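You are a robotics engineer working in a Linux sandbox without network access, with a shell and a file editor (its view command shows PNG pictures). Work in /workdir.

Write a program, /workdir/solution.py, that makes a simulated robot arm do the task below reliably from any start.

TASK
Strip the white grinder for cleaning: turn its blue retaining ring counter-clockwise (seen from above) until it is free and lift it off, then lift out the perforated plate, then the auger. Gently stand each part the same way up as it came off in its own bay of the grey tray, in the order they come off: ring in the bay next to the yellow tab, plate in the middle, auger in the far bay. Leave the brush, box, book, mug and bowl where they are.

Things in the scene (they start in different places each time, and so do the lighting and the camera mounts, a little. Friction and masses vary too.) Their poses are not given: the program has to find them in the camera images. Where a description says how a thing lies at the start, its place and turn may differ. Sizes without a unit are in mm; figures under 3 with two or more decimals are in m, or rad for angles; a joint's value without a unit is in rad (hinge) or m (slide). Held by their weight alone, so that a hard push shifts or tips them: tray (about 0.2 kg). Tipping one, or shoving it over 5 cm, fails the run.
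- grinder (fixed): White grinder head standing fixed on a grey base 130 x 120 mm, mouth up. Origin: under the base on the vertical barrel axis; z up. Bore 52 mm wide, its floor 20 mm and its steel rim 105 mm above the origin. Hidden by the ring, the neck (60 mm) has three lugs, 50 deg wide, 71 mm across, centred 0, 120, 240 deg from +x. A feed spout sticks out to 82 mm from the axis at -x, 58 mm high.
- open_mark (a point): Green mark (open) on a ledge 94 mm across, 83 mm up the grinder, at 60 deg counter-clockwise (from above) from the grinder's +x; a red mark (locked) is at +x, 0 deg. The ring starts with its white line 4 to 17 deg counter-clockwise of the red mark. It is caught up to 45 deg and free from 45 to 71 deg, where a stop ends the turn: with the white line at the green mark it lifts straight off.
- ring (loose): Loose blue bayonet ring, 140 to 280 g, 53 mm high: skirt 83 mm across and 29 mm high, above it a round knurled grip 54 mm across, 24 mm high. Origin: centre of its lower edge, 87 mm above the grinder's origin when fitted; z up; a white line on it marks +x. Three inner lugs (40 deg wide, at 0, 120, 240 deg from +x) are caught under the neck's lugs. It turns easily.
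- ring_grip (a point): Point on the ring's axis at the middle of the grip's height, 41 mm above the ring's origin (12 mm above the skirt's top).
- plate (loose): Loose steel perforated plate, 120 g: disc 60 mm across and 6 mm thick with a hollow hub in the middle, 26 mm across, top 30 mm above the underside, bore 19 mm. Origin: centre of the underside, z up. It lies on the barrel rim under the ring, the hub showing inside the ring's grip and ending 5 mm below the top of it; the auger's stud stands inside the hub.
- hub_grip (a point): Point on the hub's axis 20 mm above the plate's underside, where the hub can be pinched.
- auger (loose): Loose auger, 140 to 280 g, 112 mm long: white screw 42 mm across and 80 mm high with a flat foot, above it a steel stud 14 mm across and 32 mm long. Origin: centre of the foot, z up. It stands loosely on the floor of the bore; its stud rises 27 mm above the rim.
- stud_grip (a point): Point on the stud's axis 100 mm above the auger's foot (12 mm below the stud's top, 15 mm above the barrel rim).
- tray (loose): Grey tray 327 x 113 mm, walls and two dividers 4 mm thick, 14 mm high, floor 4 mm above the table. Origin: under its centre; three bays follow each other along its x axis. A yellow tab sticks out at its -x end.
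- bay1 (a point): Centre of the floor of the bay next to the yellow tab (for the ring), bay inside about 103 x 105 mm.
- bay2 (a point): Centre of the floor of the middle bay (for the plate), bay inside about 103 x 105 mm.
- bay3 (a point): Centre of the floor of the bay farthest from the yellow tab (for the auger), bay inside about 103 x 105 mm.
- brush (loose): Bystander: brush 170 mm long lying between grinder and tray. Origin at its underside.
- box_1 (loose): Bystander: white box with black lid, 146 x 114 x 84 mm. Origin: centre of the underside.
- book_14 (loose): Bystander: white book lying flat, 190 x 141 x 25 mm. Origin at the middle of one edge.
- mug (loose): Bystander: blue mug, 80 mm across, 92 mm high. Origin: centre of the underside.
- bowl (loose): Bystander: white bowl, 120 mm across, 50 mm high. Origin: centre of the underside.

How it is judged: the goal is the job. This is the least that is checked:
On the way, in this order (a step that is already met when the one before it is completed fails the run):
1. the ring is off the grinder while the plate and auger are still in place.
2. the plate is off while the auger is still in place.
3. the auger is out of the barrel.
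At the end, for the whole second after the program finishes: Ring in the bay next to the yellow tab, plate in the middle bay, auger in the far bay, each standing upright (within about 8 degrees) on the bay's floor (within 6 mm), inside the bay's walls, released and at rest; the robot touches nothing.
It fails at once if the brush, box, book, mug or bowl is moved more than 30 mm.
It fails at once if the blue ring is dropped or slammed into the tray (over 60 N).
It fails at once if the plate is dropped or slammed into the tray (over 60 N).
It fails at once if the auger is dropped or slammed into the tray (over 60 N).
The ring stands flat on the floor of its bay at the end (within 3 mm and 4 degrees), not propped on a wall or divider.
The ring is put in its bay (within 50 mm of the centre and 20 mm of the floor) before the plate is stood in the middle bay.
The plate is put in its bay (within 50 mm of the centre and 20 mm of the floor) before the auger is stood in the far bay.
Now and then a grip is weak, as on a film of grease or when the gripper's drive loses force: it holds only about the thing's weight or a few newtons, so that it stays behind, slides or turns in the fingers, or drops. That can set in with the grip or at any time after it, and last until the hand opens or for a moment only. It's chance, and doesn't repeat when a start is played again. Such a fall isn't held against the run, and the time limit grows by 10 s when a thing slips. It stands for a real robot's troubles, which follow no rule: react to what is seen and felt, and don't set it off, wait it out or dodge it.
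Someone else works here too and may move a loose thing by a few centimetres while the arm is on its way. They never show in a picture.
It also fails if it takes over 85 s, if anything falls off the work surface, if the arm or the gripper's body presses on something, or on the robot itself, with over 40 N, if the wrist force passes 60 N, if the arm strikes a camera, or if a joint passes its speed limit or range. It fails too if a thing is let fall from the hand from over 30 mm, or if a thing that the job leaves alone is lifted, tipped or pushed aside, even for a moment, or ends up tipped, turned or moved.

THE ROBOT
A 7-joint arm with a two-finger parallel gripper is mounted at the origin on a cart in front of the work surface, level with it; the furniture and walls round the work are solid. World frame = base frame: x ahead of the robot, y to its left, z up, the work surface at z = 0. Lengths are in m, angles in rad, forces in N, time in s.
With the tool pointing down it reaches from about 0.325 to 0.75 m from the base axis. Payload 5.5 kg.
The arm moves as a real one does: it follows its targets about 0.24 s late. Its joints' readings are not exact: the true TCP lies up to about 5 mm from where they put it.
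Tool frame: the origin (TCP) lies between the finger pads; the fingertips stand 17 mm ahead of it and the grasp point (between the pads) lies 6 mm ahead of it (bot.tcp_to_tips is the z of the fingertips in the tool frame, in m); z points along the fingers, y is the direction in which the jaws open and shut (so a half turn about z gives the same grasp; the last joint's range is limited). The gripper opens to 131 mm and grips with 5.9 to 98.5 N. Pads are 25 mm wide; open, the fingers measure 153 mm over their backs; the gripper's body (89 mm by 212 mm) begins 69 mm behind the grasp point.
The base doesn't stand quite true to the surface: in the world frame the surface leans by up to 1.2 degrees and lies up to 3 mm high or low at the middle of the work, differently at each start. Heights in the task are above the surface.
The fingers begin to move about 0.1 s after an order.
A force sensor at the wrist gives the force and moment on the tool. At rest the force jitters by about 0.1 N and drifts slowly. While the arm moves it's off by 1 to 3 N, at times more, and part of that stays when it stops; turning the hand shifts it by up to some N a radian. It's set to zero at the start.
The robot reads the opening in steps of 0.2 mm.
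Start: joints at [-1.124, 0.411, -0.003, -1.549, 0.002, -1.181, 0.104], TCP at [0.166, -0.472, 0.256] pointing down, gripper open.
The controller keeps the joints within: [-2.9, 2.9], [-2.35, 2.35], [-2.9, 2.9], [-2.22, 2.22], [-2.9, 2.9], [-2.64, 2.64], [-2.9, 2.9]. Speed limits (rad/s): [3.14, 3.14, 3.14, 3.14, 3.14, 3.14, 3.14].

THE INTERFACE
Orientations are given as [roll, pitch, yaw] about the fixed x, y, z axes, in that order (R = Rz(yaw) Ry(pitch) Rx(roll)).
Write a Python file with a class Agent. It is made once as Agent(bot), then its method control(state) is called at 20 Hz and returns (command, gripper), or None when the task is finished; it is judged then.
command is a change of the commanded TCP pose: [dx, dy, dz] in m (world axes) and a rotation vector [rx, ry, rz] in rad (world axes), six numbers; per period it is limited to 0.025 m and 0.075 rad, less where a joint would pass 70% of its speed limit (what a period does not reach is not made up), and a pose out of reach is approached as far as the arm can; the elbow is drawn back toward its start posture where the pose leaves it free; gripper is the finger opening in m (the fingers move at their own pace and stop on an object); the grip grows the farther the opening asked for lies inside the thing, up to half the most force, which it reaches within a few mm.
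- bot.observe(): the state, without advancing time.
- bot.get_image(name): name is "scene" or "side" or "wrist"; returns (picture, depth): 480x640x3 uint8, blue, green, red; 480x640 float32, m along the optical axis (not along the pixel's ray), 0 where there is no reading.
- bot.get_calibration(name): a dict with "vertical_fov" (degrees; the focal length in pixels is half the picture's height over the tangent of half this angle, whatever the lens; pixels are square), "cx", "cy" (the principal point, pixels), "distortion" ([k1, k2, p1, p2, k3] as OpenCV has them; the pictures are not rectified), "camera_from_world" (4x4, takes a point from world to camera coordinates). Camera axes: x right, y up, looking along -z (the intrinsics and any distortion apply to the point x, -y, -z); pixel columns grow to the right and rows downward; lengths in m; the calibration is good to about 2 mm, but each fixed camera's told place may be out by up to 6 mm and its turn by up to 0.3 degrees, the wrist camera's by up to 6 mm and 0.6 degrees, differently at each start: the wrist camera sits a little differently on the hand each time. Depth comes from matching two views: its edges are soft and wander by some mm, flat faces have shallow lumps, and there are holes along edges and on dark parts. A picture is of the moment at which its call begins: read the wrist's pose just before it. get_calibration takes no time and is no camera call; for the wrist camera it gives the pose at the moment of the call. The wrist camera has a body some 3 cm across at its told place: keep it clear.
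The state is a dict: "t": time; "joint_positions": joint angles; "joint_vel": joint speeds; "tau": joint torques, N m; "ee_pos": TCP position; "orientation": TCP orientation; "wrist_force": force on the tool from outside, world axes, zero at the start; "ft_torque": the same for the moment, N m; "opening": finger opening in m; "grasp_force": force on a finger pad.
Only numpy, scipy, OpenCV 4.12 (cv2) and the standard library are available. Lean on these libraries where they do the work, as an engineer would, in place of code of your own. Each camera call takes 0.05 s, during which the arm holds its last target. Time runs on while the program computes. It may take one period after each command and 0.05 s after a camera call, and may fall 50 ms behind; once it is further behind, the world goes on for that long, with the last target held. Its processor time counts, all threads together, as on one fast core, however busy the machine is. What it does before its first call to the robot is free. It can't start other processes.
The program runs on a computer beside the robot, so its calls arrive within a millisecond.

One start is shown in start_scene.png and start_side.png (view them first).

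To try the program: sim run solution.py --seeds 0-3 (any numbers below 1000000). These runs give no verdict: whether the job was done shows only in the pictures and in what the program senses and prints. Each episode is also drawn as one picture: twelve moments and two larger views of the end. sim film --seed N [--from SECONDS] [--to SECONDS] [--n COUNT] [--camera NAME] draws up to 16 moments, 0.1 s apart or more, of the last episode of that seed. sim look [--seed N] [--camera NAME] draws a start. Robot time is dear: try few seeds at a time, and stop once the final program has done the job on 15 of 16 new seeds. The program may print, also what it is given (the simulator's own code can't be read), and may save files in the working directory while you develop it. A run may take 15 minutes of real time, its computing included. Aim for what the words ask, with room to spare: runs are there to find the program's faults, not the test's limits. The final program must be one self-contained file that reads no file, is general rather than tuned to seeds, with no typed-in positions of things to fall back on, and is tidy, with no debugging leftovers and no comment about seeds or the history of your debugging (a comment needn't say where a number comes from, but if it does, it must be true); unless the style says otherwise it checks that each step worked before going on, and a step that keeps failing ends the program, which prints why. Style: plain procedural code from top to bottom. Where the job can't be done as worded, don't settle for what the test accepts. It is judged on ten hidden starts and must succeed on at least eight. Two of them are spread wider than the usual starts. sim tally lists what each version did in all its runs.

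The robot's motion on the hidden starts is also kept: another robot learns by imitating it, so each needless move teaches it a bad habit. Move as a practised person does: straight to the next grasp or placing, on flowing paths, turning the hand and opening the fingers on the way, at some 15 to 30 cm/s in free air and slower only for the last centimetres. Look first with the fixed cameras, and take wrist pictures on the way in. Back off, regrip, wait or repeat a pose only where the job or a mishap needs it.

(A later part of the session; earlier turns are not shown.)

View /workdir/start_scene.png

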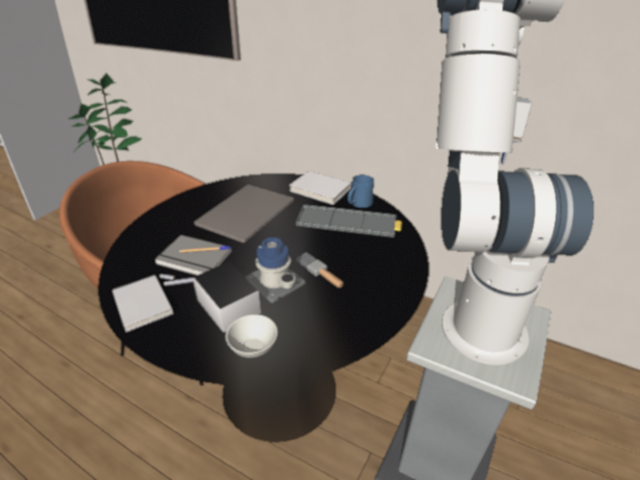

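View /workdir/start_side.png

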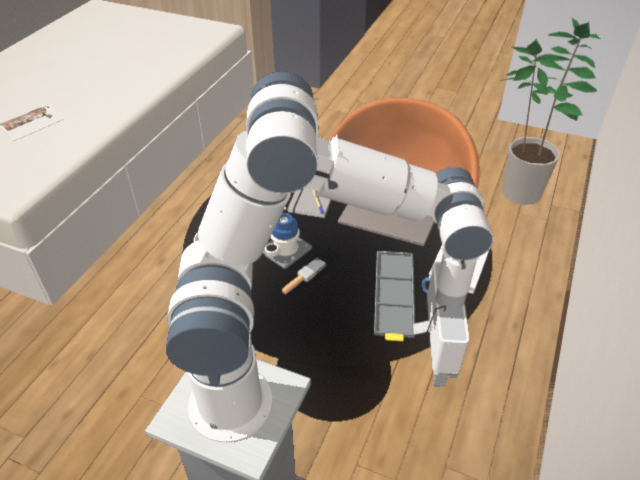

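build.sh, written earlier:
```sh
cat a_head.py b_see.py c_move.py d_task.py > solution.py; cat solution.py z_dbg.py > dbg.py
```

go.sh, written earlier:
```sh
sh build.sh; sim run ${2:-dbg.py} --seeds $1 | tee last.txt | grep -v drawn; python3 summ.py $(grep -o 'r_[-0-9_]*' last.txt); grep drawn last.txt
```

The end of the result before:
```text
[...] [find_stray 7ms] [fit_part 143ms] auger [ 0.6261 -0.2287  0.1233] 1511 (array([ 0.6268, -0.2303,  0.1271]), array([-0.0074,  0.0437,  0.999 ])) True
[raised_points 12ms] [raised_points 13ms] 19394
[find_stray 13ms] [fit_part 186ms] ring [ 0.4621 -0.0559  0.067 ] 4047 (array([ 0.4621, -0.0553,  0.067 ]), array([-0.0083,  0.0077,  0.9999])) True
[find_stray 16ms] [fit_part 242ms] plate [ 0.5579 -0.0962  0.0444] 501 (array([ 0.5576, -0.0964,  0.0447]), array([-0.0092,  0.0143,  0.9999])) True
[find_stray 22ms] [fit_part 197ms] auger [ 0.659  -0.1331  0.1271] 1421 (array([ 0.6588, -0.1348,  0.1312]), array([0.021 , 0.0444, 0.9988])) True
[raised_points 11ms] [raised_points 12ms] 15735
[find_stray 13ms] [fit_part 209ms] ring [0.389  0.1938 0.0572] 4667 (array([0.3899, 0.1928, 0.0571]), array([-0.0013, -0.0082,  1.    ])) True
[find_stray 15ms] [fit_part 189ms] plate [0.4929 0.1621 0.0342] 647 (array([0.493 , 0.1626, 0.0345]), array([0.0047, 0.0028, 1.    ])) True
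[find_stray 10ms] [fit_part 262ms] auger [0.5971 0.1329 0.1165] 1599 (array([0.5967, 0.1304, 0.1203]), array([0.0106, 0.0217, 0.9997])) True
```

```bash
cd /workdir; python3 - <<'E'
s=open('b_see.py').read()
s=s.replace('''    return best.x[:3], best.x[3:] / np.linalg.norm(best.x[3:])
''','''    top, axis = best.x[:3], best.x[3:] / np.linalg.norm(best.x[3:])
    along = (heap - top) @ axis
    on_stub = (along > -part.stub / 2) & (distance_to_part(heap, part, top, axis) < 0.002)
    return top + (np.percentile(along[on_stub], 90) * axis if on_stub.sum() > 20 else 0), axis
''')
open('b_see.py','w').write(s)
E
cat > inj.py <<'E'

_st2=step; _done={}
def step(robot,touching=False):
    who=_stack(); f=_sys._getframe(1); part=world=None
    while f:
        part=part or f.f_locals.get('part'); world=world or f.f_locals.get('world'); f=f.f_back
    for key,(name,where,dist,dur) in enumerate(FAULTS):
        if key not in _done and part and part.name==name and where in who and np.linalg.norm(robot.pose[:2]-world.grinder.xy)>=dist:
            _done[key]=robot.time; print('inject',name,where,round(robot.time,2))
    g=robot.grip
    for key,t in _done.items():
        if robot.time<t+FAULTS[key][3] and g<part.width: robot.grip=part.width+.002
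    o=robot.grip
    yield from _st2(robot,touching)
    robot.grip=g
E
cat > stopx.py <<'E'

_ul=unlock_ring
def unlock_ring(robot,world):
    ok=yield from _ul(robot,world)
    y=planned(robot)[5]; t0=robot.torque[2]; end=move(robot,0.025,yaw=y+.4)
    while robot.time<end and abs(robot.torque[2]-t0)<.5: yield from comply(robot)
    halt(robot); robot.origin[5]=robot.pose[5]
    look_at_ring(world.grinder,take_picture(robot,'wrist')); print('STOP line-mark',np.degrees(world.grinder.line-world.grinder.mark),'hand',np.degrees(robot.pose[5]-y),robot.torque[2]-t0)
    end=move(robot,.1,yaw=y)+.3
    while robot.time<end: yield from comply(robot)
    return ok
E
sh build.sh
(cat dbg.py; echo "FAULTS=[('ring','carry_to_bay',.10,.3),('plate','carry_to_bay',.10,.3),('auger','carry_to_bay',.12,.3)]"; cat inj.py) > injA.py
(cat dbg.py; echo "FAULTS=[('ring','unlock_ring',0,1.0),('plate','lift',0,.7),('auger','lift',0,.6)]"; cat inj.py stopx.py) > injB.py
sh go.sh 4 injA.py; sh go.sh 7 injB.py
```

```text
seed 4: ran (19.49 s, 1.19 s of it while the program computed)
  peaks (forces smoothed over 0.04 s; joint_speed as a share of its limit): {'wrist_N': 23.47, 'joint_speed': 0.38}
  printed:
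    inject ring carry_to_bay 7.18
    ring: it slipped out of the fingers
    ring: it is not between the fingers
    Stopped: there is no room for the hand round the fallen ring
    log r_621_65 t 18.01
1 run
r_621_65 reac@0.4:3 clos@4.3:1 unlo@4.6:25 lift@5.9:4 carr@6.4:4 open@7.7:2 look@7.9:2 pick@11.4:3 clos@14.6:8 look@15.6:2
   angles [[-15, 20], [-17, 19], [-18, 18], [-19, 18], [-20, 18], [17, 18]]
   tray 535,-107,-16(0.47) 539,-106,-14(0.27) 539,-106,-14(0.44) 539,-108,-14(0.67) 539,-108,-14(0.60) 539,-108,-14(0.59) 539,-108,-14(0.59) 539,-108,-14(0.59) 539,-108,-14(0.59) 539,-108,-14(0.59) 539,-106,-14(0.58) 539,-108,-14(0.58)
   hand [-1.7, None]
   tops 618,65,140.2 620,65,140.2 621,66,140.2 622,66,140.2 623,66,140.2 None None None None None None None None None
seed 4 drawn, picture: /workdir/pics/film_16_4.png
seed 7: ran (38.78 s, 0.62 s of it while the program computed)
  peaks (forces smoothed over 0.04 s; joint_speed as a share of its limit): {'wrist_N': 23.09, 'joint_speed': 0.29}
  printed:
    inject ring unlock_ring 3.77
    ring: it did not follow the turn, regripping
    STOP line-mark 10.07141635046923 hand 12.703106463438237 -0.6647419582792525
    ring: stands in its bay at 15.2 s
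    inject plate lift 17.62
    plate: it slipped out of the fingers
    plate: stands in its bay at 27.3 s
    inject auger lift 29.86
    auger: it slipped out of the fingers
    auger: stands in its bay at 37.4 s
    log r_538_-105 t 37.36
1 run
r_538_-105 reac@0.4:3 clos@3.5:2 unlo@3.8:1 open@5.3:2 unlo@5.4:2 clos@6.6:2 unlo@7.0:25 lift@11.7:5 carr@12.1:8 let_@14.8:24 open@15.0:5 stan@15.1:1 reac@15.3:3 clos@17.3:2 lift@17.7:4 carr@18.0:3 open@18.6:2 look@18.8:3 pick@21.2:2 clos@23.4:1 lift@23.7:5 carr@24.1:3 let_@27.0:11 open@27.1:9 stan@27.2:1 reac@27.4:3 clos@29.6:3 lift@29.9:4 carr@30.6:1 open@30.7:2 look@30.9:1 reac@31.3:2 clos@32.6:3 lift@32.9:5 carr@33.6:4 let_@36.5:8 open@36.6:8 stan@36.7:2
   angles [[-7, 34], [-9, 34], [-10, 33], [-11, 32], [None, 33], [4, 32], [29, 32], [42, 32]]
   tray 551,83,14(0.48) 553,82,16(0.44) 560,81,15(0.57) 564,83,15(0.53) 560,81,15(0.48) 559,83,15(0.38) 558,81,16(0.62) 556,80,16(0.29) 556,80,16(0.28) 558,81,16(0.40) 560,81,16(0.62) 560,80,16(0.52) 560,80,16(0.49) 562,82,15(0.38) 558,81,16(0.60) 558,79,16(0.60) 561,78,16(0.53) 561,78,16(0.45) 561,78,16(0.41)
   hand [-1.3, -1.3, -1.3, -1.2, -1.3, -2.2, -2.2, -2.2, -2.2, -2.1, -3.8, -3.8, -3.6, -3.7, -3.7]
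   tops 538,-106,145.1 540,-106,145.6 542,-106,146.1 543,-106,146.6 451,55,63.0 543,-105,141.7 542,-105,141.6 None None None 559,83,40.4 543,-104,138.9 542,-105,138.7 543,-105,138.2 543,-105,138.3 543,-105,138.5 543,-105,138.8 664,107,123.4
seed 7 drawn, picture: /workdir/pics/film_17_7.png
```

View /workdir/pics/film_16_4.png

```bash
cd /workdir; python3 show.py r_621_65 7 19 0; python3 show.py r_621_65 13.6 15.8 2; python3 show.py r_538_-105 17.5 22 0; python3 t4.py r_621_65 11 12 13 14 16 17
```

View /workdir/m.png

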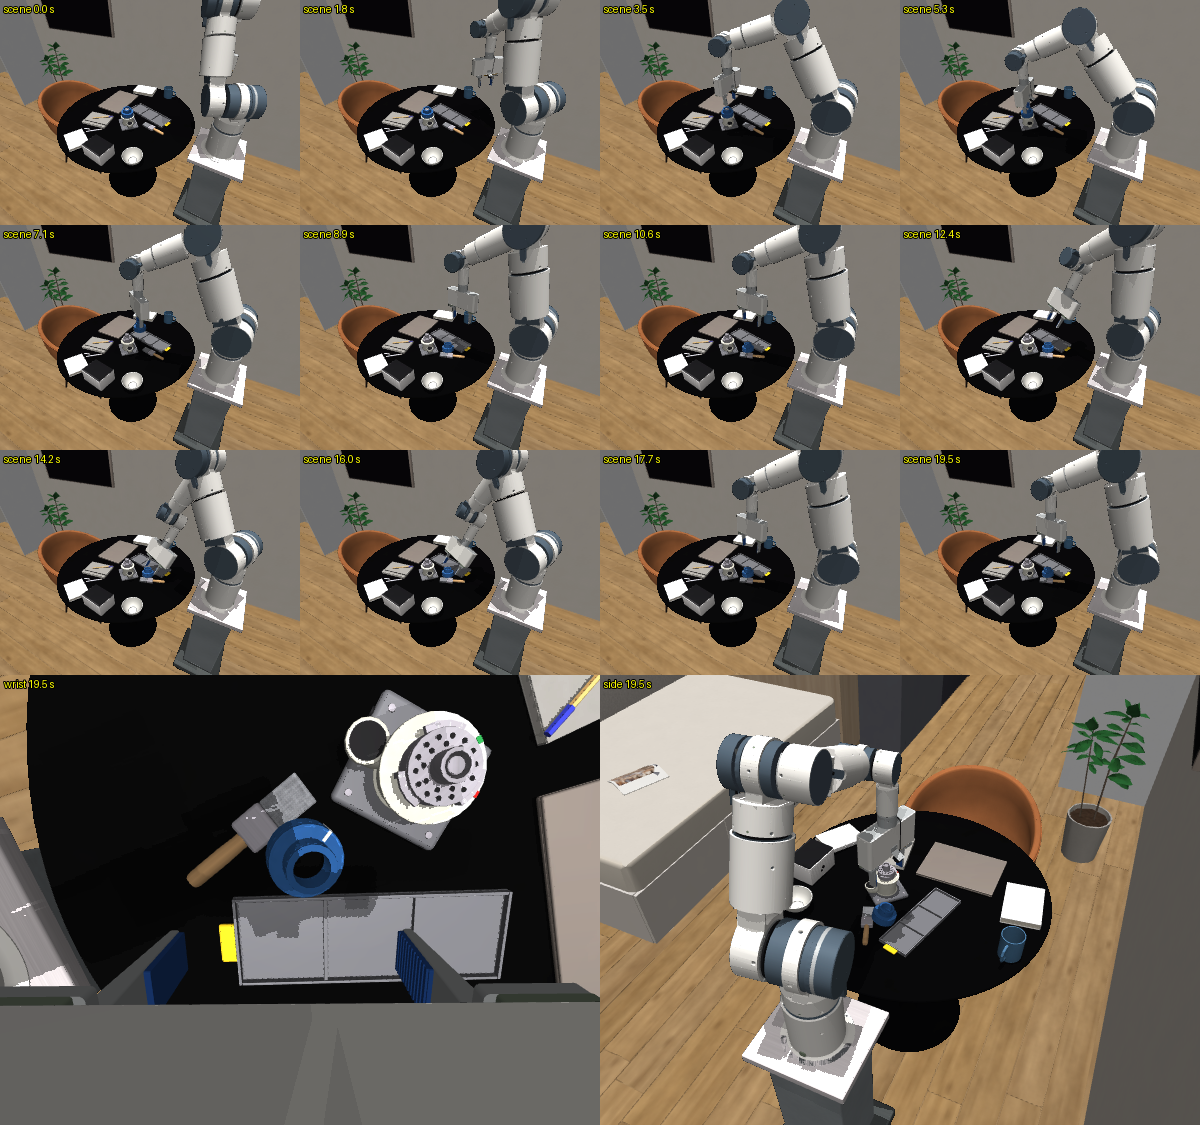

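```text
 7.08    #9 find_top_in_hand -0.0016937009936879982
 7.08    #9 find_tray (array([ 0.5394, -0.106 ]), -14.4, 0.27, -0.0)
 7.38    #10 find_top_in_hand None
 7.38    #10 find_tray (array([ 0.5394, -0.106 ]), -14.4, 0.44, -0.0002)
 8.88    #11 find_tray (array([ 0.5389, -0.1079]), -13.6, 0.67, -0.0004)
 8.88    #11 find_top None
 8.88    #11 stands_in_bay False
 8.88    #11 find_stray (1386, array([0.4849, 0.0139, 0.0468], dtype=float32))
 8.88    #11 fit_part (array([0.4854, 0.0207, 0.0115]), array([-0.1825,  0.2707, -0.9452]))
 9.88    #12 find_tray (array([ 0.5389, -0.1079]), -13.6, 0.6, -0.0001)
 9.88    #12 find_top None
 9.88    #12 stands_in_bay False
 9.88    #12 find_stray (1276, array([0.4891, 0.0189, 0.0475], dtype=float32))
 9.88    #12 fit_part (array([0.5169, 0.0087, 0.0583]), array([ 0.6401, -0.0865,  0.7634]))
10.15    #13 find_tray (array([ 0.5389, -0.1079]), -13.6, 0.59, -0.0)
10.15    #13 find_top None
10.15    #13 stands_in_bay False
10.15    #13 find_stray (1258, array([0.4898, 0.0195, 0.0476], dtype=float32))
10.15    #13 fit_part (array([0.4733, 0.0054, 0.0647]), array([-0.3722, -0.1543,  0.9152]))
10.43    #14 find_tray (array([ 0.5389, -0.1079]), -13.6, 0.59, -0.0001)
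10.43    #14 find_top None
10.43    #14 stands_in_bay False
10.43    #14 find_stray (1272, array([0.4895, 0.0191, 0.0475], dtype=float32))
10.43    #14 fit_part (array([0.4947, 0.006 , 0.061 ]), array([ 0.1446, -0.2148,  0.9659]))
10.71    #15 find_tray (array([ 0.5389, -0.1079]), -13.6, 0.59, -0.0001)
10.71    #15 find_top None
10.71    #15 stands_in_bay False
10.71    #15 find_stray (1236, array([0.4893, 0.0196, 0.0475], dtype=float32))
10.71    #15 fit_part (array([0.5179, 0.0045, 0.0557]), array([ 0.667 , -0.1903,  0.7203]))
10.96    #16 find_tray (array([ 0.5389, -0.1079]), -13.6, 0.59, -0.0001)
10.96    #16 find_top None
10.96    #16 stands_in_bay False
10.96    #16 find_stray (1254, array([0.4893, 0.0191, 0.0474], dtype=float32))
10.96    #16 fit_part (array([ 0.4744, -0.0016,  0.0631]), array([-0.361 , -0.3214,  0.8754]))
11.22    #17 find_tray (array([ 0.5389, -0.1079]), -13.6, 0.59, -0.0001)
11.22    #17 find_top None
11.22    #17 stands_in_bay False
11.22    #17 find_stray (1263, array([0.4897, 0.0187, 0.0476], dtype=float32))
11.22    #17 fit_part (array([ 0.4746, -0.0016,  0.0628]), array([-0.3575, -0.3232,  0.8762]))
11.22    #17 plan_regrip (array([ 0.4746, -0.0016,  0.0628, -0.2595, -0.4358,  1.2965]), 0.0)
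17.75    #18 find_tray (array([ 0.5394, -0.106 ]), -13.6, 0.58, -0.0)
17.75    #18 find_top None
17.75    #18 stands_in_bay False
17.75    #18 find_stray (1249, array([0.4902, 0.0181, 0.0475], dtype=float32))
17.75    #18 fit_part (array([0.5178, 0.0105, 0.0578]), array([ 0.6576, -0.0135,  0.7533]))
18.01    #19 find_tray (array([ 0.5389, -0.1079]), -13.6, 0.58, -0.0)
18.01    #19 find_top None
18.01    #19 stands_in_bay False
18.01    #19 find_stray (1263, array([0.4905, 0.0178, 0.0471], dtype=float32))
18.01    #19 fit_part (array([0.5159, 0.0115, 0.059 ]), array([ 0.6042, -0.0013,  0.7968]))
[-0.0001 -0.0028  0.0022  0.0008 -0.0097 -0.0003]
13.65 pick_up p 463.6  -12.5   90.9  74.3 e   3.5    4.1   -9.7 F   0.1    0.4   -0.0 Tz 0.01 o 84.0 sq  0
13.75 pick_up p 464.8  -10.8   86.1  74.3 e   4.1    3.9   -9.3 F   0.2   -0.4    0.1 Tz 0.00 o 84.0 sq  0
13.85 pick_up p 466.1   -9.0   81.5  74.3 e   4.5    3.8   -9.0 F   0.6   -0.1    0.2 Tz 0.00 o 84.0 sq  0
13.95 pick_up p 467.4   -7.2   76.8  74.3 e   5.0    3.7   -8.8 F   0.4   -0.0   -0.0 Tz-0.01 o 84.0 sq  0
14.05 pick_up p 468.6   -5.4   72.2  74.2 e   5.4    3.3   -8.0 F   0.4    0.5    0.3 Tz-0.00 o 84.0 sq  0
14.15 pick_up p 469.6   -3.6   67.7  74.2 e   4.9    2.0   -4.9 F   0.9    0.7    0.2 Tz 0.00 o 84.0 sq  0
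14.25 pick_up p 470.3   -2.1   64.1  74.2 e   4.3    0.5   -1.3 F   0.4    0.2   -0.5 Tz 0.01 o 84.0 sq  0
14.35 pick_up p 471.9   -1.8   62.6  74.2 e   2.7    0.1    0.2 F   0.3    0.2   -0.1 Tz-0.00 o 84.0 sq  0
14.45 pick_up p 473.1   -2.0   62.3  74.2 e   1.5    0.4    0.5 F   0.6   -0.2    0.4 Tz-0.01 o 84.0 sq  0
14.55 pick_up p 473.7   -2.1   62.2  74.2 e   0.9    0.4    0.6 F   0.5    0.3    0.3 Tz 0.00 o 84.0 sq  0
14.65 close_o p 474.1   -2.0   62.2  74.2 e   0.5    0.4    0.6 F   0.5    0.2    0.3 Tz 0.00 o 84.0 sq  0
14.75 close_o p 474.5   -2.0   62.2  74.2 e   0.1    0.4    0.6 F   0.5    0.1    0.2 Tz 0.00 o 69.5 sq  0
14.85 close_o p 475.2   -1.7   62.7  74.3 e  -0.6    0.0    0.2 F  -0.8    1.1    8.2 Tz 0.22 o 62.9 sq 45
14.95 close_o p 475.4   -1.4   62.7  74.3 e  -0.8   -0.2    0.4 F  -1.2    0.7    7.4 Tz 0.17 o 62.7 sq 46
15.05 close_o p 475.6   -1.2   62.7  74.4 e  -1.0   -0.5    0.6 F  -1.2    0.2    6.8 Tz 0.15 o 62.7 sq 46
15.15 close_o p 475.8   -0.9   62.8  74.4 e  -1.2   -0.7    0.7 F  -1.2   -0.1    6.0 Tz 0.10 o 62.7 sq 46
15.25 close_o p 475.9   -0.8   62.8  74.5 e  -1.3   -0.8    0.8 F  -0.9    0.2    5.6 Tz 0.12 o 62.7 sq 46
15.35 close_o p 475.9   -1.0   62.8  74.5 e  -1.3   -0.6    0.9 F  -0.6    0.4    4.5 Tz 0.15 o 62.6 sq 45
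15.45 close_o p 475.7   -1.3   62.9  74.4 e  -1.1   -0.3    0.9 F   0.9    0.7    2.3 Tz 0.03 o 62.6 sq 45
15.55 close_o p 475.2   -1.7   63.0  74.4 e  -0.6    0.1    0.9 F   1.2    0.3    1.4 Tz 0.01 o 62.6 sq 45
15.65 look_fo p 474.8   -1.8   63.0  74.4 e  -0.2    0.2    2.1 F   1.2    0.3    1.3 Tz-0.02 o 62.6 sq 44
15.75 look_fo p 474.1   -1.5   62.9  74.3 e   0.5   -0.2   10.1 F   0.3    0.1   -0.1 Tz 0.01 o 77.2 sq  0
[-0.0001 -0.0028  0.0022  0.0008 -0.0097 -0.0003]
19.58    #19 find_tray (array([0.5578, 0.0809]), 16.0, 0.62, 0.0047)
19.58    #19 find_top None
19.58    #19 stands_in_bay False
19.58    #19 find_stray (688, array([ 0.5433, -0.0989,  0.1187], dtype=float32))
19.58    #19 fit_part (array([ 0.543 , -0.1036,  0.1428]), array([-0.0194,  0.0511,  0.9985]))
20.76    #20 find_tray (array([0.5558, 0.0804]), 16.0, 0.29, 0.0034)
20.76    #20 find_top None
20.76    #20 stands_in_bay False
20.76    #20 find_stray (1034, array([ 0.5404, -0.1048,  0.1184], dtype=float32))
20.76    #20 fit_part (array([ 0.5403, -0.1074,  0.1415]), array([-0.014 ,  0.0132,  0.9998]))
21.02    #21 find_tray (array([0.5558, 0.0804]), 16.0, 0.28, 0.0035)
21.02    #21 find_top None
21.02    #21 stands_in_bay False
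21.02    #21 find_stray (1031, array([ 0.5402, -0.1048,  0.1183], dtype=float32))
21.02    #21 fit_part (array([ 0.54  , -0.1075,  0.1417]), array([-0.016 ,  0.0084,  0.9998]))
21.02    #21 plan_regrip (array([ 0.5401, -0.1075,  0.1387, -0.0124,  0.0132,  1.9035]), 0.0)
[-0.0011 -0.0003  0.0006 -0.0022 -0.0002 -0.0008]
```

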